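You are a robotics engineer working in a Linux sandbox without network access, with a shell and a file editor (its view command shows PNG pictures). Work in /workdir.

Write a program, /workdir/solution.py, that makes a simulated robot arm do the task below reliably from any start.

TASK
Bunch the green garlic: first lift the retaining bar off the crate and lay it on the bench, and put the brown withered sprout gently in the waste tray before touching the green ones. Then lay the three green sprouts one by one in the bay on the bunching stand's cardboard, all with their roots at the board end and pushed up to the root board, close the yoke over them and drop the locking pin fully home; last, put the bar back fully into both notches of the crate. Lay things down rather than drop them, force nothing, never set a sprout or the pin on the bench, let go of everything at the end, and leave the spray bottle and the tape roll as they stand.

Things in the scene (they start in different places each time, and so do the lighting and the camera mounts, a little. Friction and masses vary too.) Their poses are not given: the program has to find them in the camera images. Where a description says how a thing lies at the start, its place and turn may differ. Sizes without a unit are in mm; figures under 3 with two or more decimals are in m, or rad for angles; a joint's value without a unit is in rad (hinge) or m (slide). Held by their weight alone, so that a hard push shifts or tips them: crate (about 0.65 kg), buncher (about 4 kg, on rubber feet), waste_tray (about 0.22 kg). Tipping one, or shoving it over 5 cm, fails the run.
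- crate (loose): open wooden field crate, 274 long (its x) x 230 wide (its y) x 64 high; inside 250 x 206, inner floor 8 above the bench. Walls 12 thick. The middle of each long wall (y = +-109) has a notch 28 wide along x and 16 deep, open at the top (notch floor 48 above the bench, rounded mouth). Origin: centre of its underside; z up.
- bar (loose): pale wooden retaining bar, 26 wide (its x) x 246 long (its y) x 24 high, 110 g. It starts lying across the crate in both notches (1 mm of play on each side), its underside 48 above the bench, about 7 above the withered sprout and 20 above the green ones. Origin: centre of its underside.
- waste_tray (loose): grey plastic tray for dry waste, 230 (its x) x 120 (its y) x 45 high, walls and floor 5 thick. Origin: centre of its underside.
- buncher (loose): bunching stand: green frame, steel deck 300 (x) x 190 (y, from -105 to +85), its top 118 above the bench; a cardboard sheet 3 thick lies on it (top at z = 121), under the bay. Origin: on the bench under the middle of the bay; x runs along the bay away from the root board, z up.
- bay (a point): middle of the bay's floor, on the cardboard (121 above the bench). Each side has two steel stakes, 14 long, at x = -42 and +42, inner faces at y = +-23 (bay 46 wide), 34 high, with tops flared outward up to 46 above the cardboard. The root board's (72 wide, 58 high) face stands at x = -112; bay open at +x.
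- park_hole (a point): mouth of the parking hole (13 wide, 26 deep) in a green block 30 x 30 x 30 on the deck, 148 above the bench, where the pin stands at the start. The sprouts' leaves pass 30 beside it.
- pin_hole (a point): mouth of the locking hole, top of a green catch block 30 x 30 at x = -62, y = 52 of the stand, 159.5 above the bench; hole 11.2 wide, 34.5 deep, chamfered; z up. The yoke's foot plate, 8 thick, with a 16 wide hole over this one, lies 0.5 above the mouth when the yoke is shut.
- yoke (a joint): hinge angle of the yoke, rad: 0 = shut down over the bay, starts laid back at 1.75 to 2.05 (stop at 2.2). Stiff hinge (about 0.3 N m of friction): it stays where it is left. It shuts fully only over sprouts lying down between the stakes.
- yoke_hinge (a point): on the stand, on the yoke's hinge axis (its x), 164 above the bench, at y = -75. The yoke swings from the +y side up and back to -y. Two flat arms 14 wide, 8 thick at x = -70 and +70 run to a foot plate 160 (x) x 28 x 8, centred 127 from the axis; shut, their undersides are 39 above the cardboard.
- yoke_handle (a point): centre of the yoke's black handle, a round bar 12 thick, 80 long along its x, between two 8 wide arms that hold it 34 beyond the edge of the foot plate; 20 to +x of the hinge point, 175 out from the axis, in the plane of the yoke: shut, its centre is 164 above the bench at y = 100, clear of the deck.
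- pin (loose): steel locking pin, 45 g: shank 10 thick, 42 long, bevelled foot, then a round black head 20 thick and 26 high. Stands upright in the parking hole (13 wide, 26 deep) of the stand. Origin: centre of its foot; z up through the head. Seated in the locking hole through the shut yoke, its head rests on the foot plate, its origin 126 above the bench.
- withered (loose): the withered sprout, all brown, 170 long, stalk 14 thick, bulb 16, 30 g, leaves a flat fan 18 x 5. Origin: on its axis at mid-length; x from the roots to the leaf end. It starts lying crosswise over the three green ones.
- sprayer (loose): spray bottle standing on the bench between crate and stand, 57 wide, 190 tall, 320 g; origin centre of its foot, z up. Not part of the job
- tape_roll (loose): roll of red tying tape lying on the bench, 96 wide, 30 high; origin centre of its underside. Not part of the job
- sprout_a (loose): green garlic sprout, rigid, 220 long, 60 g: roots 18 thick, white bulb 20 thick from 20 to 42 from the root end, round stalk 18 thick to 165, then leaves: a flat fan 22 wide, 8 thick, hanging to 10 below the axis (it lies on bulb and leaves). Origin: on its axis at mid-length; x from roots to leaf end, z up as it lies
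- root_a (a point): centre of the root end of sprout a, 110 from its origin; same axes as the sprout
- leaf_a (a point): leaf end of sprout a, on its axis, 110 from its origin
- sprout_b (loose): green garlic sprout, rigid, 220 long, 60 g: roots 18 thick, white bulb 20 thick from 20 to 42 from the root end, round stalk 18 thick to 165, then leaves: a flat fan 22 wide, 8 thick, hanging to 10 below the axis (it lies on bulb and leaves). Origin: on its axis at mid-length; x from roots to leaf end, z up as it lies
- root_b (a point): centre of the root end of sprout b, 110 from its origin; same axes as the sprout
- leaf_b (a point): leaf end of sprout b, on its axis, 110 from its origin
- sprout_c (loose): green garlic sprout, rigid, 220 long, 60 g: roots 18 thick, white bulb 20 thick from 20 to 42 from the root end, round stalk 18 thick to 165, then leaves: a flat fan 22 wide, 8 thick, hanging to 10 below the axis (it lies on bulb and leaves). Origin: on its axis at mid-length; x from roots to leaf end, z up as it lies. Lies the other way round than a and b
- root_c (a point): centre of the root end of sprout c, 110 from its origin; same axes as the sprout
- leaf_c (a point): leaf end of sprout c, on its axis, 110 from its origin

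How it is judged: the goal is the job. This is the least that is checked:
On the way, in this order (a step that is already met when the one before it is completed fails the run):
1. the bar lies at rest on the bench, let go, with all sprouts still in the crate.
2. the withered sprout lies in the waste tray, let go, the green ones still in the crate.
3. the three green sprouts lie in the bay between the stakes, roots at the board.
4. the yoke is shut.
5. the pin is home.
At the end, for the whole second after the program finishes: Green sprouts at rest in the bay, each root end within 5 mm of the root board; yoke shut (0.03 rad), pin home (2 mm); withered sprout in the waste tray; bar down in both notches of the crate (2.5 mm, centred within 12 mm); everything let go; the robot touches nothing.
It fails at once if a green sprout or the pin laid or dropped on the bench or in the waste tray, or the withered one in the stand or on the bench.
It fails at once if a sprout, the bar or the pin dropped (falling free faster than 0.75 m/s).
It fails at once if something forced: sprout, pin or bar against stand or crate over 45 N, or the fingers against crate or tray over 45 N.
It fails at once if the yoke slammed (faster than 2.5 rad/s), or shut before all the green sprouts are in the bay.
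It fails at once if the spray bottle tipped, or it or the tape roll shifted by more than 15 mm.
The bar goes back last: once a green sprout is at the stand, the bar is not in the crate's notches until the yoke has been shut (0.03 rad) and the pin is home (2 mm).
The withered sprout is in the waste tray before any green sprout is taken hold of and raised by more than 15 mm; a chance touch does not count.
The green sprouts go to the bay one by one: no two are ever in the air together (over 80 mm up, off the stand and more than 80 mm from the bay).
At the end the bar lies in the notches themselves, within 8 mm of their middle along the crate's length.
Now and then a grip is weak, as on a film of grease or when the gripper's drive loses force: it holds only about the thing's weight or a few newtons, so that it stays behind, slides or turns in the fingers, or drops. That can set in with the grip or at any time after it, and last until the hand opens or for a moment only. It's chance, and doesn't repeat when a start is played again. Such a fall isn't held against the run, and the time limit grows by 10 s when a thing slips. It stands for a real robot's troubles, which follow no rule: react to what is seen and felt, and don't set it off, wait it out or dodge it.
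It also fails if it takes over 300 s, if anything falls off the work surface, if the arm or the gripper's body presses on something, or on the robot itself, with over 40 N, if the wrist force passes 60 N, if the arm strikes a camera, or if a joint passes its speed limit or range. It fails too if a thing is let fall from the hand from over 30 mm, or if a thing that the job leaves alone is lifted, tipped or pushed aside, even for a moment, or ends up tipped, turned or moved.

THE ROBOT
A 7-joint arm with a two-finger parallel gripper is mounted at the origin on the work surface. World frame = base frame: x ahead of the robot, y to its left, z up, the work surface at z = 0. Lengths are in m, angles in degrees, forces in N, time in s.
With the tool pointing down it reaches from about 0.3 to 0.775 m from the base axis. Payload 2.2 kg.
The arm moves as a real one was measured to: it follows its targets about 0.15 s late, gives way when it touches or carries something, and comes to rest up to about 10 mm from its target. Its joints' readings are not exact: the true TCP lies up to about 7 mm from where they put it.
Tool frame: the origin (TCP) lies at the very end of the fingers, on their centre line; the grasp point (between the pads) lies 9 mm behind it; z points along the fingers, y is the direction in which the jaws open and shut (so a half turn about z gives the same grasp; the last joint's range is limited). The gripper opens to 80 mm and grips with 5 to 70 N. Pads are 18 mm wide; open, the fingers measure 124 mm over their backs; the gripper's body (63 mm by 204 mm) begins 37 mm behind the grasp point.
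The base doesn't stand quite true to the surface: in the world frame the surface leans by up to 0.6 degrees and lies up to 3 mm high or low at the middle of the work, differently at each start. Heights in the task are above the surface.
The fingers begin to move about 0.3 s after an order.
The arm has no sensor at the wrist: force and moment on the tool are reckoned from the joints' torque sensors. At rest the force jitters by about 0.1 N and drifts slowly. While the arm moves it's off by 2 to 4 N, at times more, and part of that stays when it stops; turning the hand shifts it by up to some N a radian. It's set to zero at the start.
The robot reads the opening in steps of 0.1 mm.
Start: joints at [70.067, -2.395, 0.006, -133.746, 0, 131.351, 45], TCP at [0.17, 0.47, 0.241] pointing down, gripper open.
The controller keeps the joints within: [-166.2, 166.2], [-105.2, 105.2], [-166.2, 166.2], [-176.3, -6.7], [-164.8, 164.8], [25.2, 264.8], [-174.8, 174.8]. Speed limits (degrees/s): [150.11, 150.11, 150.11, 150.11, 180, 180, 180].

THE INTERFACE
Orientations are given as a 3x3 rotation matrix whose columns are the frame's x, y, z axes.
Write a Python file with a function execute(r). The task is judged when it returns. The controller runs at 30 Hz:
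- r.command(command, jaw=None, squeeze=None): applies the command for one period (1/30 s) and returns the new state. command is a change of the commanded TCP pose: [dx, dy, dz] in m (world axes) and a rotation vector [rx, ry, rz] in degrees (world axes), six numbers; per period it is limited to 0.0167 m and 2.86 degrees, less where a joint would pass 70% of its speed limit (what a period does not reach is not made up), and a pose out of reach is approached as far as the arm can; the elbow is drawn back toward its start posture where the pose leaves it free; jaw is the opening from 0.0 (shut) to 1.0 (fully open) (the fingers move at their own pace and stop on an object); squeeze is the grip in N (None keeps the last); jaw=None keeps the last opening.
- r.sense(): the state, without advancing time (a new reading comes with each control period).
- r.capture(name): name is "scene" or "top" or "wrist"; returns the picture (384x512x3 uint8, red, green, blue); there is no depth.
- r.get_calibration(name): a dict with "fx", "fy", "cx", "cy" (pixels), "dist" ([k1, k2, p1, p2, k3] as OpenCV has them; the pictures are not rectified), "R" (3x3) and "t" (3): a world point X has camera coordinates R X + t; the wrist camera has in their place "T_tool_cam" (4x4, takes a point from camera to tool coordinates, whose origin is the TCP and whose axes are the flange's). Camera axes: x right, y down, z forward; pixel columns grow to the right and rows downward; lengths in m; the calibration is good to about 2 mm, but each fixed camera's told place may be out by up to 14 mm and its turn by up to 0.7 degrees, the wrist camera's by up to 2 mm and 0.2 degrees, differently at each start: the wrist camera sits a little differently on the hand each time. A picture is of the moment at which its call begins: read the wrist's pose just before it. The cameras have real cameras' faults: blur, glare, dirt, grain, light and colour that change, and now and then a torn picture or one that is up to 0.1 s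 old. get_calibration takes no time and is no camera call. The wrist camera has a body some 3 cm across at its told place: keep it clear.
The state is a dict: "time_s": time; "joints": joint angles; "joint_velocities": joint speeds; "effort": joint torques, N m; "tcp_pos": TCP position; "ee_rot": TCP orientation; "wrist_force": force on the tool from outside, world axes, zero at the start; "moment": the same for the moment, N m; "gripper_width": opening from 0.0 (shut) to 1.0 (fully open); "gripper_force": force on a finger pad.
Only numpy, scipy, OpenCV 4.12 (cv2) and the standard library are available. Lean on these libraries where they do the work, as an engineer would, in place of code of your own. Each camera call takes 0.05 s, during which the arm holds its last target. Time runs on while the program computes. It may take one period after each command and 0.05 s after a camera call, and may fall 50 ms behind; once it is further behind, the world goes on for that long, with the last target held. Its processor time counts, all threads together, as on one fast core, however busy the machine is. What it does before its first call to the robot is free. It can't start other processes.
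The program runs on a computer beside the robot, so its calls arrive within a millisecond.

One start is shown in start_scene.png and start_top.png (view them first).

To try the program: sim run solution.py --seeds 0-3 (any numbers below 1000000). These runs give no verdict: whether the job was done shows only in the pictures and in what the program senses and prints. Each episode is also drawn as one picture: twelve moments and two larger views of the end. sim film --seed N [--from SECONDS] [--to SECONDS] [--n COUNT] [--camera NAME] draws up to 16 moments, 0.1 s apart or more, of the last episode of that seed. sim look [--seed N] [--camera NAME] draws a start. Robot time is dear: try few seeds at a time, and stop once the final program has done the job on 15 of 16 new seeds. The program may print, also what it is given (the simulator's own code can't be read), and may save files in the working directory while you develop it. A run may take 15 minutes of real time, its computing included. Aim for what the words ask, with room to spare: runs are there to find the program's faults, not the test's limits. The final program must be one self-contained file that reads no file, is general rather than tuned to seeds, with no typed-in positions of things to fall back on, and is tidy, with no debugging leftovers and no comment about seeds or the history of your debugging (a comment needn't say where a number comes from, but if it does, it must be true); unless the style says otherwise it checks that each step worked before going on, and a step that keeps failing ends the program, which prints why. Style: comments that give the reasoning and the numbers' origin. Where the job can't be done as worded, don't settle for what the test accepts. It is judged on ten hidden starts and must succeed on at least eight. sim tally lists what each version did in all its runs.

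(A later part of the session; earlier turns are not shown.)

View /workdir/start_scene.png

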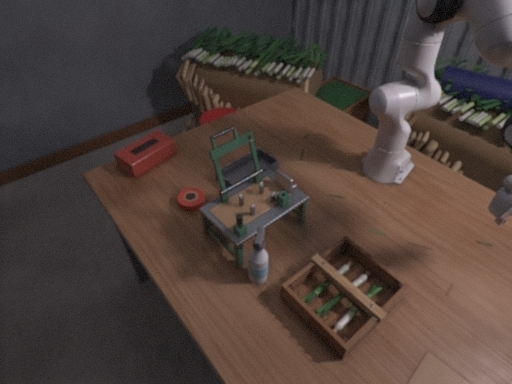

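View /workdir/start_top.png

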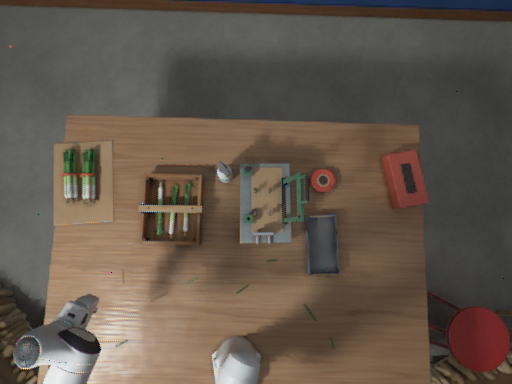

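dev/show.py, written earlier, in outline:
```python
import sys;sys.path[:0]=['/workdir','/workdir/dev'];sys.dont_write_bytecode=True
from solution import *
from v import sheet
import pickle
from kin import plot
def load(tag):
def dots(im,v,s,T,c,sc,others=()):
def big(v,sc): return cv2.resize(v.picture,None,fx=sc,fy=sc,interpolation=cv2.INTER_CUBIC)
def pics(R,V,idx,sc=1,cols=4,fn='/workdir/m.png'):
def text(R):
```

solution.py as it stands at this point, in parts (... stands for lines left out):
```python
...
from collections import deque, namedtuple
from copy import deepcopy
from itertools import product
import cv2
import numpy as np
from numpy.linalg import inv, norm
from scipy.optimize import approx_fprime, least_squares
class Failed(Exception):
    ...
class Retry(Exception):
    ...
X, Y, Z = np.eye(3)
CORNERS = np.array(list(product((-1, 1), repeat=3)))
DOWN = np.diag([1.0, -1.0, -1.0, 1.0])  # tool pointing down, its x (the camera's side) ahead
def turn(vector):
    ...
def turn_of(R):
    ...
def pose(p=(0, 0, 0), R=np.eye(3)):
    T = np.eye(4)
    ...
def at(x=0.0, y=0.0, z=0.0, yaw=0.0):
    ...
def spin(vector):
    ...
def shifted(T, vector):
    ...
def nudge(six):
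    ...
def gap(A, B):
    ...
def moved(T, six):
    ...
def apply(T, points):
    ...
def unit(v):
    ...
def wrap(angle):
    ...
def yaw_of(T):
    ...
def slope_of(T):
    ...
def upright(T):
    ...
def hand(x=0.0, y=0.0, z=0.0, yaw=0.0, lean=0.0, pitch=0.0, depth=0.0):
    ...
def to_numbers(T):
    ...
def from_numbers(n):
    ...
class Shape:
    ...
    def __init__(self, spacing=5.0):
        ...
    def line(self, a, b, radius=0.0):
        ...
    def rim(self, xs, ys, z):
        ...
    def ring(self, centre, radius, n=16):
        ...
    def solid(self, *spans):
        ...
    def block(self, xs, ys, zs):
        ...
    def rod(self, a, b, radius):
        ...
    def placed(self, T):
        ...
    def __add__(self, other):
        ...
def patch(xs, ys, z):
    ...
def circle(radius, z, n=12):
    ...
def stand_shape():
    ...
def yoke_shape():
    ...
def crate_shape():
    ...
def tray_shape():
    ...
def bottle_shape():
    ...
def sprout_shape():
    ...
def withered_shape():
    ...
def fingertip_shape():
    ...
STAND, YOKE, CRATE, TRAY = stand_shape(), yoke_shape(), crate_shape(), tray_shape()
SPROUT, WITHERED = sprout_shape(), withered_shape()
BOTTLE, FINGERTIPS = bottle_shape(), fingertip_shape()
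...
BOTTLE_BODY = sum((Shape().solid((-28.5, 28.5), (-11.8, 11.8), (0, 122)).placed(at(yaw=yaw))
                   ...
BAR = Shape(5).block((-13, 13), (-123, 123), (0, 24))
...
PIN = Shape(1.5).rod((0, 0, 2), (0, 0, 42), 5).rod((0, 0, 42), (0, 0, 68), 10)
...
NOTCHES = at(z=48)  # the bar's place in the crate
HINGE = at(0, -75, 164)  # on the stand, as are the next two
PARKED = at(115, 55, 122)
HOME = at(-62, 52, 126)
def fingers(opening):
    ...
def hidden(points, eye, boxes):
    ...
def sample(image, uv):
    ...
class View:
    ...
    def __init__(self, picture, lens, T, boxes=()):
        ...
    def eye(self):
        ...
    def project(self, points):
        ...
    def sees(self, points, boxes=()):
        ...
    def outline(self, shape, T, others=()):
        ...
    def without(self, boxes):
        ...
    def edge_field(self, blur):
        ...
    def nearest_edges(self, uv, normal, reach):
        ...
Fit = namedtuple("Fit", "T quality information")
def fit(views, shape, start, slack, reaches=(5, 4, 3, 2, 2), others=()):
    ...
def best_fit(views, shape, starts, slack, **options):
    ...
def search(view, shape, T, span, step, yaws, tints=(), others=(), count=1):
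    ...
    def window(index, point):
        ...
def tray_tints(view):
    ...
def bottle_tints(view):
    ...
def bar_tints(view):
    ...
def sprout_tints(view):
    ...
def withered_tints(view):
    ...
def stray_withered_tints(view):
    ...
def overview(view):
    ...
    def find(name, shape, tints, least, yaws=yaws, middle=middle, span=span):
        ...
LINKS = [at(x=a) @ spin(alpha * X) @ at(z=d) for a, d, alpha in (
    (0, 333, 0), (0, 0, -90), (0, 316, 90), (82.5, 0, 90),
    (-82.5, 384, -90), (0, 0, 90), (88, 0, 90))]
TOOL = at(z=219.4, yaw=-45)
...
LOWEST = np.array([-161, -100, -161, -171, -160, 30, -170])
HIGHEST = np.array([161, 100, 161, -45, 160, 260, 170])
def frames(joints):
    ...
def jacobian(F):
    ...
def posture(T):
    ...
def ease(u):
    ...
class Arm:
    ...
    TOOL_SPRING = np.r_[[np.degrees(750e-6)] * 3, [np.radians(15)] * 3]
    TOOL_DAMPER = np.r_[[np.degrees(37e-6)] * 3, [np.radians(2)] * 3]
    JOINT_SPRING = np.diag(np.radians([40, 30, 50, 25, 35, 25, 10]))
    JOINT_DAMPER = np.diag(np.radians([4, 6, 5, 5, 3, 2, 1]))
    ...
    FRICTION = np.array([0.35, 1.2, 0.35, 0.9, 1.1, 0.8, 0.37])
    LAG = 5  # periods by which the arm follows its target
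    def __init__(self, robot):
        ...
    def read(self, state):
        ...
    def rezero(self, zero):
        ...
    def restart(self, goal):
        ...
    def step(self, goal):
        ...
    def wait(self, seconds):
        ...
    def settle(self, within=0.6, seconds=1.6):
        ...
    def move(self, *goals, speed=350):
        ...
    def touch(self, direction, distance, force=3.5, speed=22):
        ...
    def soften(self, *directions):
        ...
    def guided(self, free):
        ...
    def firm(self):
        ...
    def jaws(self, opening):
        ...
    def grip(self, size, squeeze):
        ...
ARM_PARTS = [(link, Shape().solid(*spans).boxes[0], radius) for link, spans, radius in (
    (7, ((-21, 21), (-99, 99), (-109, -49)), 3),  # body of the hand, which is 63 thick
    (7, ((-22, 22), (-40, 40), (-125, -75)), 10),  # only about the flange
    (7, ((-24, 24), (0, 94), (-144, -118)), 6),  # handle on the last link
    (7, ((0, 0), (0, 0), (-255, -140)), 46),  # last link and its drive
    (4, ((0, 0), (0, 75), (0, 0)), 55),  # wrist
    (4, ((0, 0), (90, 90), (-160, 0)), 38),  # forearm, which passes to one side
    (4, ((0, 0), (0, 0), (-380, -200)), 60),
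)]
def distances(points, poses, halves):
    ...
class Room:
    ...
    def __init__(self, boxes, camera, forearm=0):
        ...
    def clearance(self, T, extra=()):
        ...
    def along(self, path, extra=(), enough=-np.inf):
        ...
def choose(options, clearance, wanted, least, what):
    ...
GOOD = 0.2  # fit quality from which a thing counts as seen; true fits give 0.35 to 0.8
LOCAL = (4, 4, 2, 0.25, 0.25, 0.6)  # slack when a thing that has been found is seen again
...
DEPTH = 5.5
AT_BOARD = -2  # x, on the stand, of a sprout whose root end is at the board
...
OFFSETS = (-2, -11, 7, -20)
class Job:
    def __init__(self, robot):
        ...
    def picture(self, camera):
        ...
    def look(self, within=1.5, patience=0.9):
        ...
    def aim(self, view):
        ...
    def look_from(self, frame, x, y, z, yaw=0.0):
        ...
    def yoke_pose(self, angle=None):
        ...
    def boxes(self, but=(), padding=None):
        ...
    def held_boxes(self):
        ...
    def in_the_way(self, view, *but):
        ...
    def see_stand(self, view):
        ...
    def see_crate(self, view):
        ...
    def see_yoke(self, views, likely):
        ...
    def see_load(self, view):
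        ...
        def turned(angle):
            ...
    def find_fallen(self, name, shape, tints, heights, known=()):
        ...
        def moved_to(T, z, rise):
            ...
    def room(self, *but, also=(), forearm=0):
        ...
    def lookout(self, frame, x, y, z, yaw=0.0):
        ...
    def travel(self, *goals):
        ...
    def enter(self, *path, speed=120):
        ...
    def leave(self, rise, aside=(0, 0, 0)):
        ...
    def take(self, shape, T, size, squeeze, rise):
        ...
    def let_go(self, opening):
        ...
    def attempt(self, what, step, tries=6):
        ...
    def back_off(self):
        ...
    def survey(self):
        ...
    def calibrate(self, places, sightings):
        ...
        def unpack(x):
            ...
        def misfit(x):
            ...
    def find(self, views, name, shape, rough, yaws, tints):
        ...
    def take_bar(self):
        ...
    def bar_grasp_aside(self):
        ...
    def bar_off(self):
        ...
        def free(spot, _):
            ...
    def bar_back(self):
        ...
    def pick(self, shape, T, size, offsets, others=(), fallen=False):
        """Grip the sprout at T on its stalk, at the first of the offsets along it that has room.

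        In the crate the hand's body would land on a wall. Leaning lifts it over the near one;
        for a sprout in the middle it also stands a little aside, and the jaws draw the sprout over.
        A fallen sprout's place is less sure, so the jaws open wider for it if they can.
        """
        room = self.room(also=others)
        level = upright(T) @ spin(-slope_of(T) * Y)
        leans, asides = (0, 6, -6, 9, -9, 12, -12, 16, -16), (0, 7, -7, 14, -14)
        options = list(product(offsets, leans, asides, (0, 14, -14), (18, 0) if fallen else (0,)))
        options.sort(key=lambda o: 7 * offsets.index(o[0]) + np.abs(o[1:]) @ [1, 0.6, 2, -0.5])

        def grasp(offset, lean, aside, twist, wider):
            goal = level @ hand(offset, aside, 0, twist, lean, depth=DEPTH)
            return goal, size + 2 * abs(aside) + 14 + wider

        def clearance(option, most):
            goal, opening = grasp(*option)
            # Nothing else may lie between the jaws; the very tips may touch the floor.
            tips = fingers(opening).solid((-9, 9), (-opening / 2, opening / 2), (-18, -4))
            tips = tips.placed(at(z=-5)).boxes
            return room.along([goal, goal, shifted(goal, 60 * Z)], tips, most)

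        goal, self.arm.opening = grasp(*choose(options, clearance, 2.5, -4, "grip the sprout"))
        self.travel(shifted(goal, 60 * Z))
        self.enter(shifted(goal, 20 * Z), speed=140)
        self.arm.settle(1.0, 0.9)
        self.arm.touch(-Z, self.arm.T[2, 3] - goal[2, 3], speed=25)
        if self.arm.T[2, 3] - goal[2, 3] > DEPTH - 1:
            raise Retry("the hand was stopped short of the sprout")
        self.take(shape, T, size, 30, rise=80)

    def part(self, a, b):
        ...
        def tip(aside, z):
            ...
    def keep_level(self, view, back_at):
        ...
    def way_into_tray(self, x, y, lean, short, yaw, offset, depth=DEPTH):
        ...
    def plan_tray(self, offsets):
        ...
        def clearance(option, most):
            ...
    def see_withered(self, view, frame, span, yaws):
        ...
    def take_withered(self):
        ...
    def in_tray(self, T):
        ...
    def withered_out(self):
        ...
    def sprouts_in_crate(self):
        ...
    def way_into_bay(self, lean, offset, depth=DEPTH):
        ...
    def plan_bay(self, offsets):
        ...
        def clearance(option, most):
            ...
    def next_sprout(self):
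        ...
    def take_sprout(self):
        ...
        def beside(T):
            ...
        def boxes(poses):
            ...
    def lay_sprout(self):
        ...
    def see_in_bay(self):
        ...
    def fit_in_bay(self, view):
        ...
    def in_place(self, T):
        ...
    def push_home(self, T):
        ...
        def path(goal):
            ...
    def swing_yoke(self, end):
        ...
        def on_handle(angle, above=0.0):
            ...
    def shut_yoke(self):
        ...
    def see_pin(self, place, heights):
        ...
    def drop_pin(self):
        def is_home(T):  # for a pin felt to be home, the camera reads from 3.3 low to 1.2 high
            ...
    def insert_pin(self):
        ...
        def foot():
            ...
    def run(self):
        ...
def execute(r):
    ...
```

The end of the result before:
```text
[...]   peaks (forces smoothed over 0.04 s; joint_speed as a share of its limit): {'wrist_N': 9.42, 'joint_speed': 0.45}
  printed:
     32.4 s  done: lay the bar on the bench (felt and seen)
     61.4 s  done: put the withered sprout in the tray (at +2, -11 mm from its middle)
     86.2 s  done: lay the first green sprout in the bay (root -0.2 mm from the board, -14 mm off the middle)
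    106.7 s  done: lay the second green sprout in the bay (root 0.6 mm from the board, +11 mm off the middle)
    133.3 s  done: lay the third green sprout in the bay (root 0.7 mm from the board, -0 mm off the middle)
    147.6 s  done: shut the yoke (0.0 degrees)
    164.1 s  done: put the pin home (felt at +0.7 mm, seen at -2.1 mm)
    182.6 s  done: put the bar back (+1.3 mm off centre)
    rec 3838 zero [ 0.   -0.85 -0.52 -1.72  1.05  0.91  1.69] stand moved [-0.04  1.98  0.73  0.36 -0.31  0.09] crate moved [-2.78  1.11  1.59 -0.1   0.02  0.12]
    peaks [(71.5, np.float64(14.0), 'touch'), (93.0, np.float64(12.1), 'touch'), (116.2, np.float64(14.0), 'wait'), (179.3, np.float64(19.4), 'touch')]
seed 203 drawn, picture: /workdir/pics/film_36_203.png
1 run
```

```bash
cd /workdir/dev && python3 show.py 3838 t | cut -c1-150 | grep -E "grip|touch|see_crate #|sprouts_in_crate #"; for t in 48007 37981 8106 13715; do python3 show.py $t t | grep -B1 -E "^.{7}grip.*\(18" | grep touch | sed 's/(array.*))//' ; done; python3 show.py 3838 c 114 118
```

View /workdir/m2.png

```text
  24.4 grip 0.7s (26, 35) None w=25.6 stand[ 24.3 343.2  59.8] crate[-5.3  2.4 58.6]
  29.2 touch 1.6s (array([-0., -0., -1.]), 24.5) True w=25.6 stand[-150.7  530.4   13.3] crate[-189.5  180.5   12.1]
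  34.7   fit see_crate #10 q=0.43 d=[-0.5  1.2  2.3  0.  -0.   0.1] p=[556.7 186.1   1.6]
  34.7     choose grip the sprout n=1 room=25.8/2 cpu=0.02 (-40, 0, 0, 0, 0)
  38.5 touch 1.3s (array([-0., -0., -1.]), np.float64(20.468118294215444)) False w=28.0 stand[ 22.7 300.7  31.2] crate[  0.  -39.8  27.7]
  39.1 grip 0.6s (14, 30) None w=13.1 stand[ 22.9 301.2  31.3] crate[  0.2 -39.3  27.7]
  57.3 touch 1.3s (array([-0., -0., -1.]), np.float64(17.809262846987796)) True w=13.1 stand[-143.7 -218.3    8.5] crate[-141.  -566.3    5. ]
  67.4   fit see_crate #14 q=0.46 d=[ 0.8  1.  -0.9 -0.2 -0.2  0. ] p=[557.5 187.    0.7]
  67.4   fit sprouts_in_crate #14 q=0.70 d=[-0.1 -0.3  0.1 -0.  -0.   1. ] p=[557.6 239.2  18. ]
  67.4   fit sprouts_in_crate #14 q=0.68 d=[-0.5 -1.7  0.   0.  -0.   0.7] p=[552.3 133.8  19.4]
  67.4   fit sprouts_in_crate #14 q=0.61 d=[ 0.   1.   0.  -0.   0.   0.2] p=[561.2 186.   18.8]
  67.4     choose grip the sprout n=17 room=5.0/2 cpu=0.13 (-2, 12, 0, 0, 0)
  71.7 touch 1.3s (array([-0., -0., -1.]), np.float64(20.82354207160086)) True w=32.0 stand[ 20.  286.6  18.7] crate[ -2.7 -55.1  15.9]
  72.3 grip 0.6s (18, 30) None w=17.1 stand[ 20.6 288.5  18.7] crate[ -2.1 -53.2  16. ]
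  81.2 touch 1.1s (array([-1.,  0., -0.]), 14) True w=17.1 stand[ -4.9 -12.5 139.7] crate[ -11.1 -352.7  142. ]
  82.6 touch 1.4s (array([-0., -0., -1.]), np.float64(17.0)) False w=17.1 stand[ -5.1 -12.5 122.6] crate[ -11.4 -352.7  124.9]
  89.0   fit see_crate #18 q=0.48 d=[-1.2 -0.2 -0.1 -0.  -0.  -0. ] p=[557.7 186.8   0.6]
  89.0   fit sprouts_in_crate #18 q=0.71 d=[ 0.  -0.4  0.  -0.  -0.   1.1] p=[557.9 238.8  17.9]
  89.0   fit sprouts_in_crate #18 q=0.64 d=[ 0.2  1.3  0.  -0.  -0.   0.2] p=[561.3 185.4  18.7]
  89.0     choose grip the sprout n=10 room=3.9/2 cpu=0.08 (-2, -9, 0, 0, 0)
  93.2 touch 1.4s (array([-0., -0., -1.]), np.float64(20.320961495663216)) True w=32.0 stand[ 21.4 393.1  16.8] crate[-5.7 52.7 15.1]
  93.8 grip 0.6s (18, 30) None w=17.1 stand[ 21.6 393.4  16.6] crate[-5.5 53.  14.9]
 102.3 touch 0.9s (array([-1.,  0., -0.]), 14) True w=17.1 stand[ -4.1  10.7 145.5] crate[ -12.6 -328.7  147.3]
 103.0 touch 0.7s (array([-0., -0., -1.]), np.float64(19.0)) True w=17.1 stand[ -4.3  10.6 140.5] crate[ -12.7 -328.8  142.3]
 109.5   fit see_crate #22 q=0.53 d=[-0.7  0.9  0.2 -0.1 -0.  -0. ] p=[558.6 187.6   0.8]
 109.5   fit sprouts_in_crate #22 q=0.63 d=[ 0.   1.3  0.  -0.  -0.   0. ] p=[562.3 186.3  18.9]
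 109.5     choose grip the sprout n=13 room=3.1/2 cpu=0.08 (-2, -6, 7, 0, 0)
 116.3 touch 1.3s (array([-0., -0., -1.]), np.float64(20.247386845866846)) False w=45.9 stand[ 31.  331.6  14.9] crate[ 6.3 -8.7 13.5]
 117.1 grip 0.8s (18, 30) None w=17.1 stand[ 31.4 332.9  14.2] crate[ 6.7 -7.4 12.7]
 128.5 touch 1.0s (array([-1.,  0., -0.]), 14) True w=17.1 stand[ -7.9  -1.7 153.8] crate[ -16.8 -342.9  151.1]
 130.0 touch 1.4s (array([-0., -0., -1.]), np.float64(19.0)) True w=17.1 stand[ -8.1  -2.1 140.3] crate[ -17.  -343.2  137.6]
 138.6 grip 0.6s (12, 12) None w=11.5 stand[  22.8 -142.   311.8] crate[  21.1 -483.8  307.7]
 143.9 touch 0.7s (array([-0., -0., -1.]), 26) True w=11.5 stand[ 16.3 100.2 157.4] crate[   2.6 -241.4  154.5]
 152.9 grip 0.7s (20, 35) None w=18.0 stand[115.3  54.8 171.2] crate[ 104.3 -281.3  169.6]
 159.9 touch 2.0s (array([-0., -0., -1.]), 28) False w=18.0 stand[-61.7  52.1 198.1] crate[ -73.9 -293.7  195. ]
 161.6 touch 1.7s (array([-0., -0., -1.]), np.float64(26.879559081261874)) True w=18.0 stand[-61.8  52.1 175.9] crate[ -74.  -293.5  172.8]
 167.1   fit see_crate #31 q=0.51 d=[-0.9 -0.2  0.2  0.2  0.2  0. ] p=[557.7 187.5   1. ]
 173.3 grip 0.7s (26, 35) None w=25.6 stand[-149.8  529.    10.2] crate[-185.1  180.1   11.2]
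 179.5 touch 2.3s (array([-0., -0., -1.]), 41) True w=25.6 stand[ 27.4 341.6  57. ] crate[ 0.9  1.2 57.2]
 182.6   fit see_crate #33 q=0.56 d=[-0.3  1.2 -0.1  0.   0.1 -0. ] p=[558.9 187.1   0.9]
  81.6 touch 1.3s  False w=32.0 stand[-55.  290.7  11.9] crate[ -4.7 -53.9  12.4]
 106.1 touch 1.4s  False w=32.0 stand[-32.5 397.   10.5] crate[10.2 53.1 11.8]
 119.7 touch 1.3s  False w=32.0 stand[-31.5 398.9  11.6] crate[10.8 54.7 12.4]
 151.5 touch 1.3s  False w=46.1 stand[-48.6 335.6  10.5] crate[-1.6 -8.7 11.8]
  68.7 touch 1.3s  False w=31.9 stand[ 14.9 360.2  14.3] crate[  4.9 -54.7  14. ]
  90.3 touch 1.3s  False w=32.0 stand[ 24.3 467.8  10.9] crate[ 3.4 52.5 12.3]
 113.3 touch 1.3s  False w=46.1 stand[ 13.6 406.9  11.1] crate[-1.4 -9.1 12.4]
  68.4 touch 1.3s  False w=32.0 stand[ 66.  261.1  12.3] crate[  2.2 -53.9  11. ]
  91.1 touch 1.4s  False w=32.0 stand[ 74.3 368.5  10.8] crate[ 4.4 54.2 12. ]
 114.2 touch 1.4s  False w=46.1 stand[ 71.4 322.8  10.4] crate[ 4.4  8.7 11.3]
 135.4 touch 1.3s  False w=32.0 stand[ 12.1 532.5  12. ] crate[-4.9 52.8 12.3]
 160.1 touch 1.3s  False w=32.0 stand[ 26.1 429.   13.3] crate[  5.  -52.   12.4]
 184.1 touch 1.3s  False w=46.1 stand[ 24.6 473.   12.9] crate[ 5.2 -8.1 12. ]
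```

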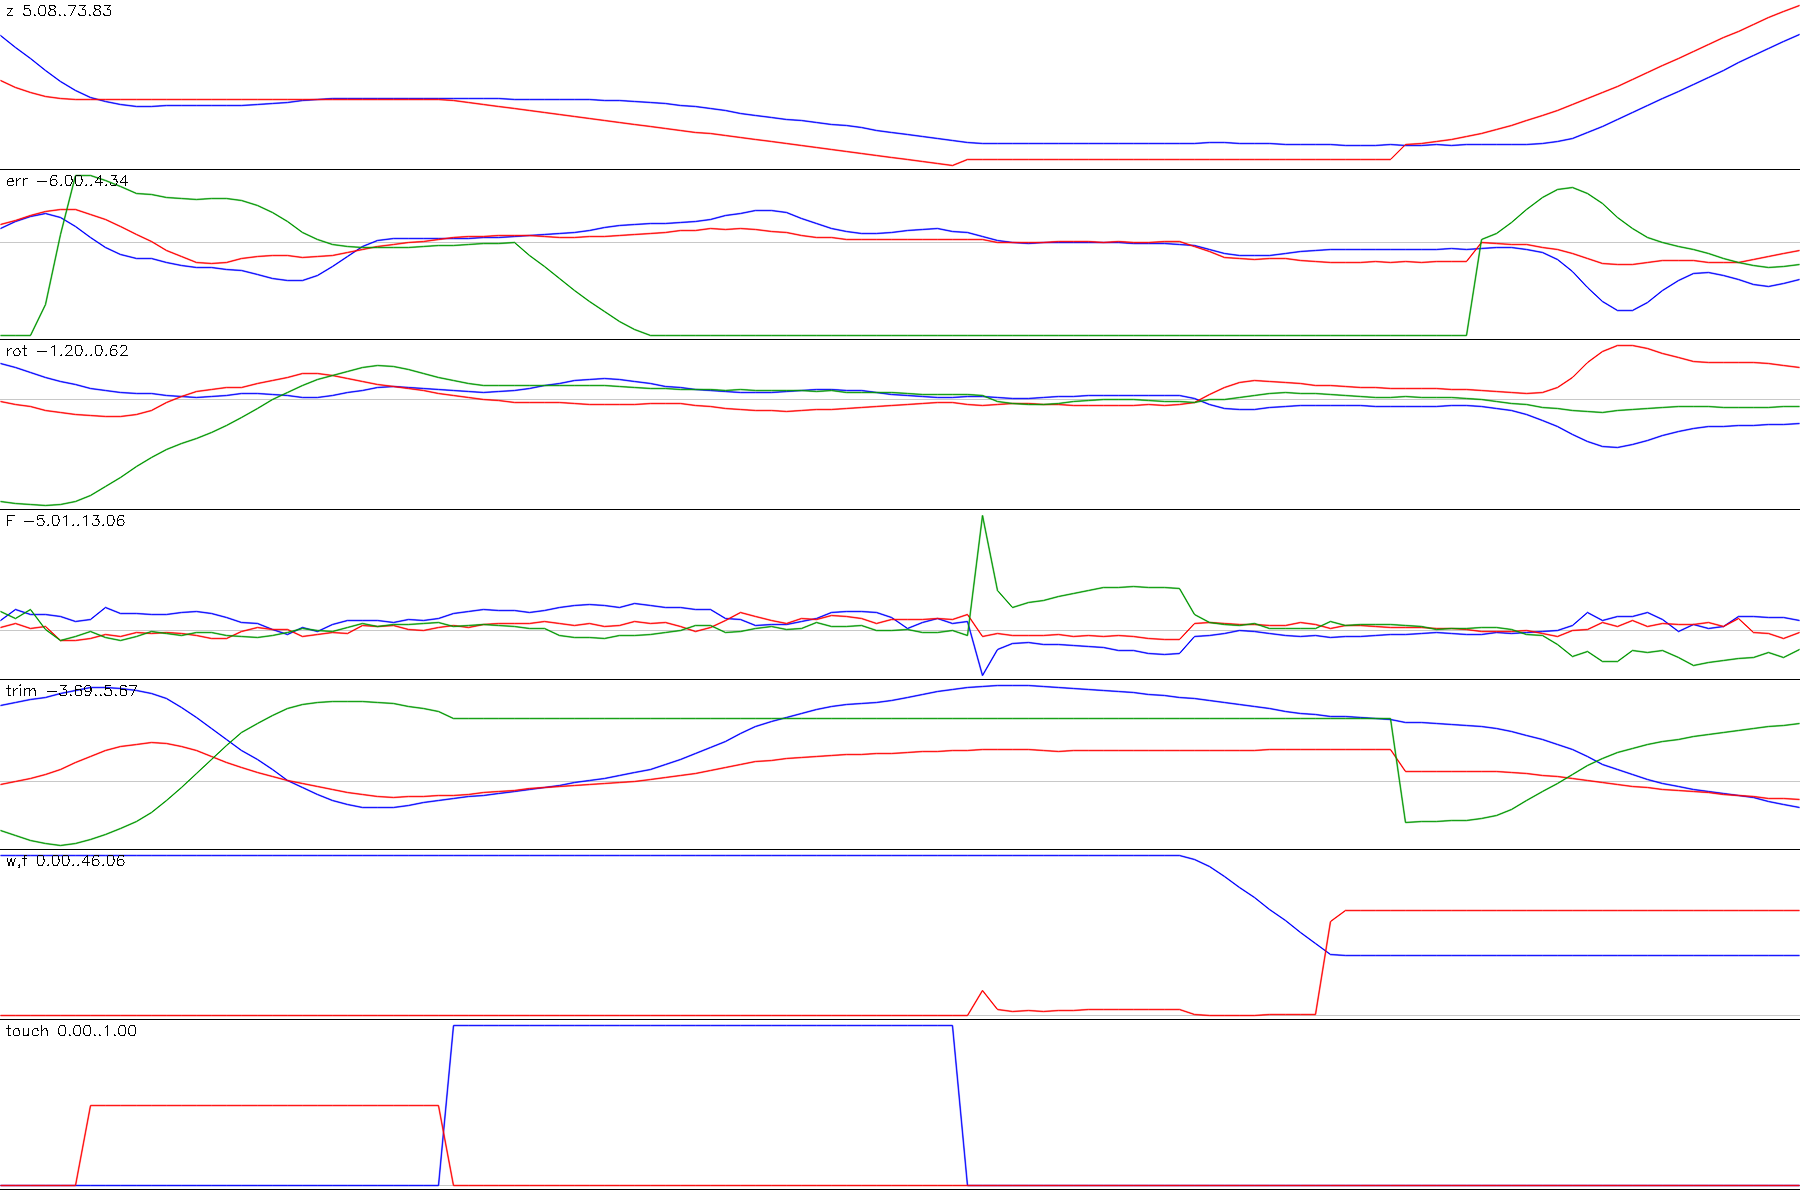

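```bash
cd /workdir && cat > dev/e21.py <<'E'
exec(open('dev/ed.py').read())
rep('''        if self.arm.T[2, 3] - goal[2, 3] > DEPTH - 1:
            raise Retry("the hand was stopped short of the sprout")
        self.take(shape, T, size, 30, rise=80)''','''        # A stop a little short is a fingertip on the floor, which then, like the sprout, lies
        # higher than was seen. A finger on top of the stalk stops 10 short or more.
        short = self.arm.T[2, 3] - goal[2, 3]
        if short > 7.5:
            raise Retry("the hand was stopped short of the sprout")
        self.take(shape, shifted(T, max(0, short - 1.5) * Z), size, 30, rise=80)''')
save()
E
python3 dev/e21.py; sed -n '/^# The job/,/def find_fallen/p' solution.py | head -60; sed -n '/def attempt/,/# ---- the survey/p;/def bar_back/,/def pick/p;/def take_withered/,/def sprouts_in_crate/p;/def next_sprout/,/def see_in_bay/p;/def drop_pin/,$p' solution.py
```

```text
# The job
# ------------------------------------------------------------------------------------------

GOOD = 0.2  # fit quality from which a thing counts as seen; true fits give 0.35 to 0.8
LOCAL = (4, 4, 2, 0.25, 0.25, 0.6)  # slack when a thing that has been found is seen again
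# How far behind the fingertips a sprout's axis is held. Any deeper, and the hand's body meets
# the crate's walls, or a fingertip the floor or the sprout's neighbour in the bay.
DEPTH = 5.5
AT_BOARD = -2  # x, on the stand, of a sprout whose root end is at the board
# Where along a green sprout to grip it, best first: the fingers must fit between the stakes.
OFFSETS = (-2, -11, 7, -20)


class Job:
    def __init__(self, robot):
        self.robot, self.arm = robot, Arm(robot)
        self.lens = robot.get_calibration("wrist")
        told = np.array(self.lens["T_tool_cam"])
        self.mount = pose(1000 * told[:3, 3], told[:3, :3])
        self.top = self.stand = self.crate = self.tray = self.bottle = None
        self.bar = None  # None while it is in the hand or lost
        self.yoke = 110.0  # its angle; the middle of the starting range until it has been seen
        self.shut = False  # whether the yoke has been seen shut
        self.pin = PARKED  # on the stand; None while it is in the hand or lost
        self.laid = []  # poses, on the stand, of the sprouts in the bay
        self.load = None  # (shape, pose in tool axes) of the thing in the hand
        self.left_at = None  # where the thing in work last left the hand
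        self.spare = 50  # y, in the crate, at which a sprout can be laid back
        self.way_out = []  # the poses by which the hand came into a narrow place

    # ---- looking

    def picture(self, camera):
        """The median of three pictures, which drops a torn or late one and some noise."""
        a, b, c = (self.robot.capture(camera) for _ in range(3))
        return np.maximum(np.minimum(a, b), np.minimum(np.maximum(a, b), c))

    def look(self, within=1.5, patience=0.9):
        self.arm.settle(within, patience)
        before, picture = self.arm.joints, self.picture("wrist")
        self.arm.read(self.robot.sense())
        view = View(picture, self.lens, np.eye(4))
        view.joints, view.opening = (before + self.arm.joints) / 2, self.arm.width
        return self.aim(view)

    def aim(self, view):
        """Give a wrist view its pose, by the present calibration."""
        view.tool = frames(view.joints + self.arm.zero)[7]
        view.T, view.boxes = view.tool @ self.mount, fingers(view.opening).placed(view.tool).boxes
        return view

    def look_from(self, frame, x, y, z, yaw=0.0):
        self.travel(self.lookout(frame, x, y, z, yaw))
        return self.look()

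    def yoke_pose(self, angle=None):
        return self.stand @ HINGE @ spin((self.yoke if angle is None else angle) * X)

    def boxes(self, but=(), padding=None):
        """The boxes of everything that stands about, some of them grown by a padding."""
    def attempt(self, what, step, tries=6):
        """Run a step until it has worked. It looks for its thing anew, unless it has it in hand."""
        trouble = False
        for _ in range(tries):
            try:
                if trouble:
                    self.back_off()
                remark = step()
                print(f"{self.arm.time:5.1f} s  done: {what} ({remark})")
                return
            except Retry as why:
                print(f"{self.arm.time:5.1f} s  trouble, trying to {what}: {why}")
                trouble = True
        self.arm.wait(0.5)
        raise Failed(f"could not {what} in {tries} tries")

    def back_off(self):
        """After trouble: give up a grip that has failed, and get clear."""
        if self.load is not None and self.arm.gripped is None:
            self.let_go(26)
        elif self.load is None and self.arm.opening == 0:
            self.arm.jaws(max(self.arm.width + 6, 26))
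        self.leave(20)

    # ---- the survey
    def bar_back(self):
        if self.load is None:
            # The crate is measured first, so that the bar can be carried low.
            self.see_crate(self.look_from(self.crate, 0, 10, 180, 90))
            self.take_bar()
        self.travel(self.crate @ at(z=82) @ inv(self.load[1]))
        self.arm.settle(0.7, 1.2)
        # The rounded mouths guide the bar; it takes some force to slide the crate into line.
        self.arm.touch(-Z, 82 - 48 + 7, force=7)
        self.let_go(46)
        self.leave(30)
        view = self.look_from(self.crate, 0, 20, 220, 90)
        self.see_crate(view)
        # One view tells height poorly, so the four ways the bar can lie are each held fixed and
        # compared: down in both notches, or with either end or both up on the walls, 16 higher.
        others, fits = self.boxes(), []
        for near, far in product((0, 16), repeat=2):
            T = self.crate @ at(z=48 + (near + far) / 2) @ spin(np.degrees((far - near) / 218) * X)
            start = search(view, BAR, T, (12, 25), 1, range(-5, 6), bar_tints(view), others)[0][1]
            fits.append(fit([view], BAR, start, (2, 2, 0.2, 0.1, 0.1, 1), others=others))
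        found = max(fits, key=lambda f: f.quality)
        ends = apply(inv(self.crate) @ found.T, (-109 * Y, 109 * Y))
        centre = ends[:, 1].mean()
        self.bar = found.T if found.quality > 1.5 * GOOD else None
        down = found is fits[0] and np.abs(ends[:, 0]).max() < 4
        if self.bar is None or not down or abs(centre) > 8:  # 12 is allowed
            raise Retry("the bar is not down in both notches")
        return f"{centre:+.1f} mm off centre"

    # ---- picking up sprouts

    def pick(self, shape, T, size, offsets, others=(), fallen=False):
    def take_withered(self):
        try:
            offset = self.plan_tray((0, -40))[-1]
        except Failed:
            self.swing_yoke(103)  # still as far open as it may be at the start
            offset = self.plan_tray((0, -40))[-1]
        T = None
        if self.left_at is None or np.abs((inv(self.crate) @ self.left_at)[:2, 3]).max() < 140:
            view = self.look_from(self.crate, 0, 10, 170, 90)
            self.see_crate(view)
            wide = self.left_at is not None
            T = self.see_withered(view, self.crate @ at(z=34), (30 + 50 * wide, 18 + 10 * wide),
                                  range(76 - 20 * wide, 105 + 20 * wide, 2))
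        if T is None and self.left_at is None:
            raise Retry("the withered sprout is not to be seen")
        fallen = T is None
        if fallen:
            T = self.find_fallen("withered sprout", WITHERED, stray_withered_tints, (8, 40, 130))
            if self.in_tray(T):
                return
        if offset == 0 and abs(wrap(yaw_of(T) - 45)) > 90:  # either way round will do
            T = T @ at(yaw=180)
        self.pick(WITHERED, T, 14, [offset, -20], fallen=fallen)
        self.keep_level(self.look(9, 0.2), (0, 0, 34))

    def in_tray(self, T):
        return (np.abs(apply(inv(self.tray) @ T, (-80 * X, 80 * X))) < (112, 55, 30)).all()

    def withered_out(self):
        if self.load is None:
            self.take_withered()
        if self.load is not None:
            held = self.load[1]
            path = self.way_into_tray(*self.plan_tray([-held[0, 3]])[:-1], -held[0, 3], -held[2, 3])
            # It is carried round the stand's near end, over bare bench.
            way = [hand(*(345 * unit(T[:2, 3])), 215) for T in (self.arm.T, self.tray)]
            self.travel(*way, path[0])
            # The way in was checked for an upright elbow, which takes a few seconds to come back.
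            for _ in range(40):
                if abs(self.arm.joints[2]) > 2:
                    self.arm.wait(0.2)
            self.keep_level(self.look(9, 0.2), (0, 0, 34))
            self.enter(*path[1:-1], speed=100)
            self.arm.settle(2, 0.4)
            self.arm.touch(-Z, self.arm.T[2, 3] - self.tray[2, 3], force=3)
            self.let_go(22)
            self.leave(30)
        view = self.look_from(self.tray, 0, -100, 200)
        T = self.see_withered(view, self.tray @ at(z=12), (30, 48), range(-33, 34, 3))
        if T is None or not self.in_tray(T):
            raise Retry("the withered sprout is not in the tray")
        x, y = (inv(self.tray) @ T)[:2, 3]
        return f"at {x:+.0f}, {y:+.0f} mm from its middle"

    # ---- the green sprouts

    def sprouts_in_crate(self):
    def next_sprout(self):
        T = None
        if self.load is None:
            T = self.take_sprout()
        if self.load is not None:
            self.lay_sprout()
            T = self.see_in_bay()
        for _ in range(3):
            if T is None or not self.in_place(T):
                break
            short = T[0, 3] - AT_BOARD
            if short < 2.5:  # 5 is allowed
                self.laid.append(T)
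                return f"root {short:.1f} mm from the board, {T[1, 3]:+.0f} mm off the middle"
            self.push_home(T)
            T = self.see_in_bay()
        raise Retry("the sprout does not lie in its place")

    def take_sprout(self):
        """Pick up the next sprout, or return its pose if it has fallen right into its place."""
        found = self.sprouts_in_crate()

        def beside(T):
            """The sprouts that leave no room for a finger next to this one."""
            return [other for other in found if other is not T and abs((inv(T) @ other)[1, 3]) < 35]

        def boxes(poses):
            return [box for T in poses for box in SPROUT.placed(T).boxes]

        fallen = len(found) < 3 - len(self.laid)
        if not fallen:
            T = min(found, key=lambda T: len(beside(T)))
            if beside(T):
                self.part(T, beside(T)[0])
        elif self.left_at is None:
            raise Retry("not all sprouts are to be seen in the crate")
        else:
            if abs((inv(self.stand) @ self.left_at)[1, 3]) < 60:
                T = self.see_in_bay()
                if T is not None and self.in_place(T):
                    return T
            known = boxes(found + [self.stand @ T for T in self.laid])
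            heights = 10, 50, 90, 131, 165  # bench, crate's wall, leaning, cardboard, stakes
            T = self.find_fallen("green sprout", SPROUT, sprout_tints, heights, known)
        rest, best = [other for other in found if other is not T], self.plan_bay(OFFSETS)[1]
        offsets = sorted(OFFSETS, key=lambda offset: abs(offset - best))
        self.pick(SPROUT, T, 18, offsets, boxes(rest), fallen)
        # The outer sprouts are taken first, so there is always room on one side to lay one back.
        ys = [(inv(self.crate) @ other)[1, 3] for other in rest]
        self.spare = max((50, -50), key=lambda y: min((abs(y - other) for other in ys), default=0))
        self.keep_level(self.look(9, 0.2), (0, self.spare, 18))
        return None

    def lay_sprout(self):
        held = self.load[1]
        lean, offset = self.plan_bay([-held[0, 3]])
        path = self.way_into_bay(lean, offset, -held[2, 3])
        # It is turned where it was lifted, and carried round the near side of the bottle, 45
        # above the tallest things on the way.
        bottle, here = ((inv(self.stand) @ T)[:3, 3] for T in (self.bottle, self.arm.T))
        way = [self.stand @ hand(*here[:2], 235)] if here[1] > 100 else []
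        if bottle[0] < 160 and 60 < bottle[1] < here[1] - 30:
            way += [self.stand @ hand(bottle[0] - 160, bottle[1] + y, 235, lean=lean)
                    for y in (30, -50)]
        self.travel(*way, self.stand @ path[0])
        view = self.look()
        self.keep_level(view, (0, self.spare, 18))
        self.see_stand(view)
        self.enter(*(self.stand @ T for T in path[1:-1]))
        self.arm.settle(0.9, 0.8)
        self.arm.touch(-self.stand[:3, 0], 14, force=3, speed=18)
        self.arm.firm()
        self.arm.touch(-Z, path[-2][2, 3] - path[-1][2, 3] + 7, force=3.5, speed=18)
        self.let_go(24)
        # Starting upward, the arm strays up to 6 outward, and a finger might take the sprout along.
        self.leave(14, -4 * self.stand[:3, 0])

    def see_in_bay(self):
    def drop_pin(self):
        def is_home(T):  # for a pin felt to be home, the camera reads from 3.3 low to 1.2 high
            return T is not None and norm(T[:2, 3] - HOME[:2, 3]) < 4 and T[2, 3] < HOME[2, 3] + 2

        part_way = (0, 4, 8, 13, 19, 26, 33)  # up to standing on the mouth
        if self.load is None:
            self.arm.opening = 40
            places = [(PARKED, (0,)), (HOME, part_way)]
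            if self.left_at is not None:
                places.sort(key=lambda p: norm((inv(self.stand @ p[0]) @ self.left_at)[:2, 3]))
            self.pin = next((T for T in (self.see_pin(*p) for p in places) if T is not None), None)
            if self.pin is None:
                raise Retry("the pin stands in neither hole")
            if is_home(self.pin):
                return "it fell home"
            head = self.stand @ hand(*apply(self.pin, (0, 0, 58)), depth=9)
            self.arm.move(shifted(head, 35 * Z), speed=150)
            self.arm.move(head, speed=70)
            self.arm.settle(0.5)
            pin, self.pin = self.pin, None
            self.take(PIN, self.stand @ pin, 20, 35, rise=183 - pin[2, 3])  # 15 over the yoke
        felt = self.insert_pin()
        self.pin = self.see_pin(HOME, part_way)
        if not is_home(self.pin):
            raise Retry("the pin is not home")
        return f"felt at {felt:+.1f} mm, seen at {self.pin[2, 3] - HOME[2, 3]:+.1f} mm"

    def insert_pin(self):
        """Returns how far above home the pin stopped."""
        self.arm.move(self.stand @ at(*HOME[:2, 3], 183) @ inv(self.load[1]), speed=250)
        view = self.look(0.8, 1.4)
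        self.see_stand(view)
        # It may have slid down in the fingers; under 4 is measuring error.
        held = self.load[1]
        starts = [view.tool @ at(z=z) @ held for z in (0, 5, 10)]
        found = best_fit([view], PIN, starts, (0.5, 0.5, 2, 0.3, 1.5, 0))
        if found.quality > 1.5 * GOOD and (inv(view.tool) @ found.T)[2, 3] > held[2, 3] + 4:
            held = inv(view.tool) @ found.T
            self.load = PIN, held

        def foot():
            return (inv(self.stand) @ self.arm.T @ held)[2, 3]

        # The chamfers catch about 2 mm; if the pin stops on the block, try round about. Each
        # try starts well above the mouth, as the arm runs straight only once it is under way.
        for aside in [np.zeros(3), *circle(1.8, 0, 4), *circle(2.8, 0, 6)]:
            self.arm.firm()
            self.arm.move(self.stand @ at(*(HOME[:3, 3] + aside)[:2], 178) @ inv(held), speed=80)
            self.arm.settle(0.6, 1.0)
            self.arm.touch(-Z, 178 - 150, force=8, speed=20)
            if foot() < 155:
                break
        else:
            raise Retry("the pin does not find the hole")
        self.arm.soften(X, Y)  # from here on the hole leads
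        self.arm.touch(-Z, foot() - HOME[2, 3] + 4, force=7)
        short = foot() - HOME[2, 3]
        self.let_go(44)
        self.leave(35)
        return short

    def run(self):
        self.survey()
        for what, step in (("lay the bar on the bench", self.bar_off),
                           ("put the withered sprout in the tray", self.withered_out),
                           ("lay the first green sprout in the bay", self.next_sprout),
                           ("lay the second green sprout in the bay", self.next_sprout),
                           ("lay the third green sprout in the bay", self.next_sprout),
                           ("shut the yoke", self.shut_yoke),
                           ("put the pin home", self.drop_pin),
                           ("put the bar back", self.bar_back)):
            self.left_at = None
            self.attempt(what, step)


def execute(r):
    try:
        Job(r).run()
    except (Failed, Retry) as why:
        print(f"Stopped: {why}")
```

```bash
cd /workdir/dev && cat > q14.py <<'E'
from show import *
import glob
for f in sorted(glob.glob('d/r_*.pkl')):
    tag=f[4:-4];R,V=load(tag);J=R['job']
    if len(J['laid'])<3:continue
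    k=max(k for k,x in enumerate(R['fits']) if x[8].endswith('_in_bay'));x=R['fits'][k];v=V[x[0][0]];S=R['fits'][k-1][5];o=[]
    for T in J['laid'][:2]:
        oth=list(x[7])+SPROUT.placed(x[5]).boxes
        b=best_fit([v],SPROUT,[S@T@at(d) for d in(-2,0,3,6)],(2,2,.3,0,.3,1),reaches=(4,3,2),others=oth);o.append(f'{T[0,3]+2:.1f}->{(inv(S)@b.T)[0,3]+2:.1f} q{b.quality:.2f}')
    print(tag,*o,sep='   ')
E
python3 q14.py; cat plan.py; python3 plan.py | tail -70
```

```text
13715   0.2->-0.2 q0.52   0.2->0.2 q0.34
28566   0.1->-0.3 q0.57   0.2->0.0 q0.55
30955   -0.1->-0.0 q0.46   0.5->-0.2 q0.24
37981   -0.3->-0.3 q0.56   0.1->-0.0 q0.52
3838   -0.2->-0.3 q0.60   0.6->0.2 q0.56
45986   0.2->0.2 q0.60   0.2->0.2 q0.54
48007   -0.1->0.4 q0.52   -0.3->-0.3 q0.54
62333   -0.5->-0.4 q0.57   -0.7->-0.2 q0.54
69853   -1.0->-0.8 q0.43   -0.5->3.5 q0.18
8106   0.3->-0.4 q0.53   0.0->0.2 q0.23
from show import *
import solution as S,time
L=pickle.load(open('/workdir/dev/d/layouts.pkl','rb'));R=pickle.load(open('/workdir/dev/d/r_62333.pkl','rb'))['job']
L.append([R[k] for k in('stand','crate','tray','bottle')])
log=[];_ch=S.choose
def ch(options,clearance,wanted,least,what):
    seen=[]
    def c(o,m):v=clearance(o,m);seen.append(v);return v
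    try:o=_ch(options,c,wanted,least,what)
    except Failed: log.append(f'FAIL {max(seen):.0f}');return options[0]
    log.append(f'{o if isinstance(o,tuple) else ""}:{max(seen):.0f}'.replace(' ',''))
    return o
S.choose=ch
for n,(st,cr,tr,bo) in enumerate(L):
    j=Job.__new__(Job);j.stand,j.crate,j.tray,j.bottle=st,cr,tr,bo;j.bar=None;j.pin=PARKED;j.laid=[];j.load=None;j.mount=R['mount'];log.clear();t=time.time()
    for j.yoke in (117.5,105): j.plan_tray((0,-40))
    j.yoke=100.3
    print(n+100,'%.1f'%(time.time()-t),*log)
100 0.1 (0,0,0,0,0,0):5 (0,0,0,0,0,0):5
101 0.1 (-13,-12,0,0,0,0):2 (0,0,0,0,0,0):19
102 0.4 (0,-12,-12,4,0,0):0 (0,-12,0,0,0,-40):5
103 0.2 (-13,0,0,0,6,0):7 (-13,0,0,0,6,0):7
104 0.1 (0,0,0,0,0,0):22 (0,0,0,0,0,0):22
105 0.2 (0,0,0,0,0,-40):7 (0,0,0,0,0,-40):14
106 0.1 (0,0,0,0,0,0):15 (0,0,0,0,0,0):20
107 0.1 (0,0,0,0,0,0):3 (0,0,0,0,0,0):22
108 0.1 (-13,0,0,0,0,0):8 (0,-12,0,0,0,0):0
109 0.7 (0,-8,-26,13,0,0):3 (0,-9,-18,8,0,0):4
110 0.1 (0,0,0,0,0,0):22 (0,0,0,0,0,0):22
111 0.1 (0,0,0,0,0,0):22 (0,0,0,0,0,0):22
112 0.2 (0,0,0,0,0,-40):15 (0,-12,0,0,0,0):2
113 0.1 (0,-12,-6,1,0,0):8 (0,0,0,0,0,0):11
114 0.6 (0,-9,-18,8,-6,0):0 (0,-9,-18,8,0,0):8
115 0.1 (-13,0,0,0,0,0):7 (0,0,0,0,0,0):5
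116 0.2 (0,0,0,0,0,-40):13 (0,0,0,0,0,-40):13
117 0.3 (0,0,0,0,0,-40):6 (0,0,0,0,0,-40):10
118 0.3 (0,-12,0,0,0,-40):6 (0,-12,0,0,0,-40):6
119 0.3 (-13,0,0,0,0,-40):5 (0,0,0,0,0,-40):4
120 0.7 (0,-8,-26,13,0,0):7 (0,-12,-12,4,0,-40):1
121 0.5 (-13,-12,-12,4,-6,0):0 (0,-12,-6,1,0,-40):2
122 0.6 (-13,-9,-18,8,0,0):4 (-13,-12,0,0,0,-40):2
123 0.5 (-13,-9,-18,8,0,0):7 (0,-12,-12,4,0,0):6
124 0.9 (-13,-8,-26,13,0,-40):0 (-13,-8,-26,13,-6,0):3
125 0.2 (0,-12,-6,1,0,-40):0 (0,-12,-6,1,0,0):7
126 0.4 (-13,-12,-12,4,0,0):0 (0,-12,-12,4,0,0):6
127 0.4 (-13,0,0,0,0,-40):6 (-13,0,0,0,0,-40):7
128 0.6 (0,-9,-18,8,0,0):3 (-13,-12,0,0,6,-40):0
129 0.6 (-13,-8,-26,13,0,0):0 (-13,-12,-12,4,0,-40):6
130 0.2 (0,0,0,0,0,-40):11 (-13,-12,0,0,0,0):2
131 0.9 (-13,-8,-26,13,-6,0):0 (-13,-9,-18,8,0,-40):2
132 0.3 (-13,0,0,0,0,-40):5 (0,0,0,0,0,-40):1
133 0.8 (-13,-8,-26,13,0,0):3 (-13,-9,-18,8,0,0):6
134 0.2 (0,-12,-6,1,0,-40):0 (0,-12,-6,1,0,0):8
135 0.2 (0,0,0,0,0,-40):17 (-13,-12,0,0,0,0):4
136 0.2 (-13,0,0,0,0,-40):4 (-13,-12,0,0,0,0):5
137 0.1 (0,0,0,0,0,0):22 (0,0,0,0,0,0):22
138 0.1 (0,0,0,0,0,0):8 (0,0,0,0,0,0):22
139 0.5 (0,-9,-18,8,0,0):7 (-13,0,0,0,0,-40):1
140 0.1 (-13,-12,0,0,0,0):4 (0,0,0,0,0,0):13
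141 0.4 (0,-12,-12,4,0,-40):2 (0,-12,-12,4,0,0):4
142 0.2 (0,0,0,0,0,-40):13 (-13,-12,0,0,0,0):2
143 0.3 (-13,-12,-12,4,0,0):1 (0,0,0,0,0,-40):0
144 0.2 (0,0,0,0,0,-40):2 (0,0,0,0,0,-40):2
145 0.8 (-13,-8,-26,13,-6,0):1 (0,-8,-26,13,0,0):7
146 0.2 (0,0,0,0,0,-40):6 (0,0,0,0,0,-40):6
147 0.3 (-13,0,0,0,0,-40):2 (0,-12,0,0,0,-40):5
148 0.1 (0,0,0,0,0,0):13 (0,0,0,0,0,0):22
149 0.1 (-13,0,0,0,0,0):5 (0,0,0,0,0,0):7
150 0.7 (0,-8,-26,13,0,0):3 (0,-9,-18,8,0,0):2
151 0.9 FAIL -14 (-13,-8,-26,13,-6,0):1
152 0.3 (0,-12,0,0,0,-40):4 (0,-12,0,0,0,-40):4
153 0.2 (0,0,0,0,0,-40):4 (0,0,0,0,0,-40):4
154 0.8 (-13,-8,-26,13,-6,0):5 (-13,-9,-18,8,0,-40):2
155 0.5 (0,-9,-18,8,0,-40):7 (0,-12,-12,4,0,0):4
156 0.4 (-13,0,0,0,0,-40):3 (-13,0,0,0,0,-40):3
157 0.3 (-13,0,0,0,0,-40):5 (0,0,0,0,0,-40):1
158 0.4 (-13,-12,0,0,0,-40):8 (-13,-12,0,0,0,-40):10
159 0.2 (0,0,0,0,0,-40):13 (0,0,0,0,0,-40):18
160 0.8 FAIL -7 (0,-8,-26,13,0,0):3
```

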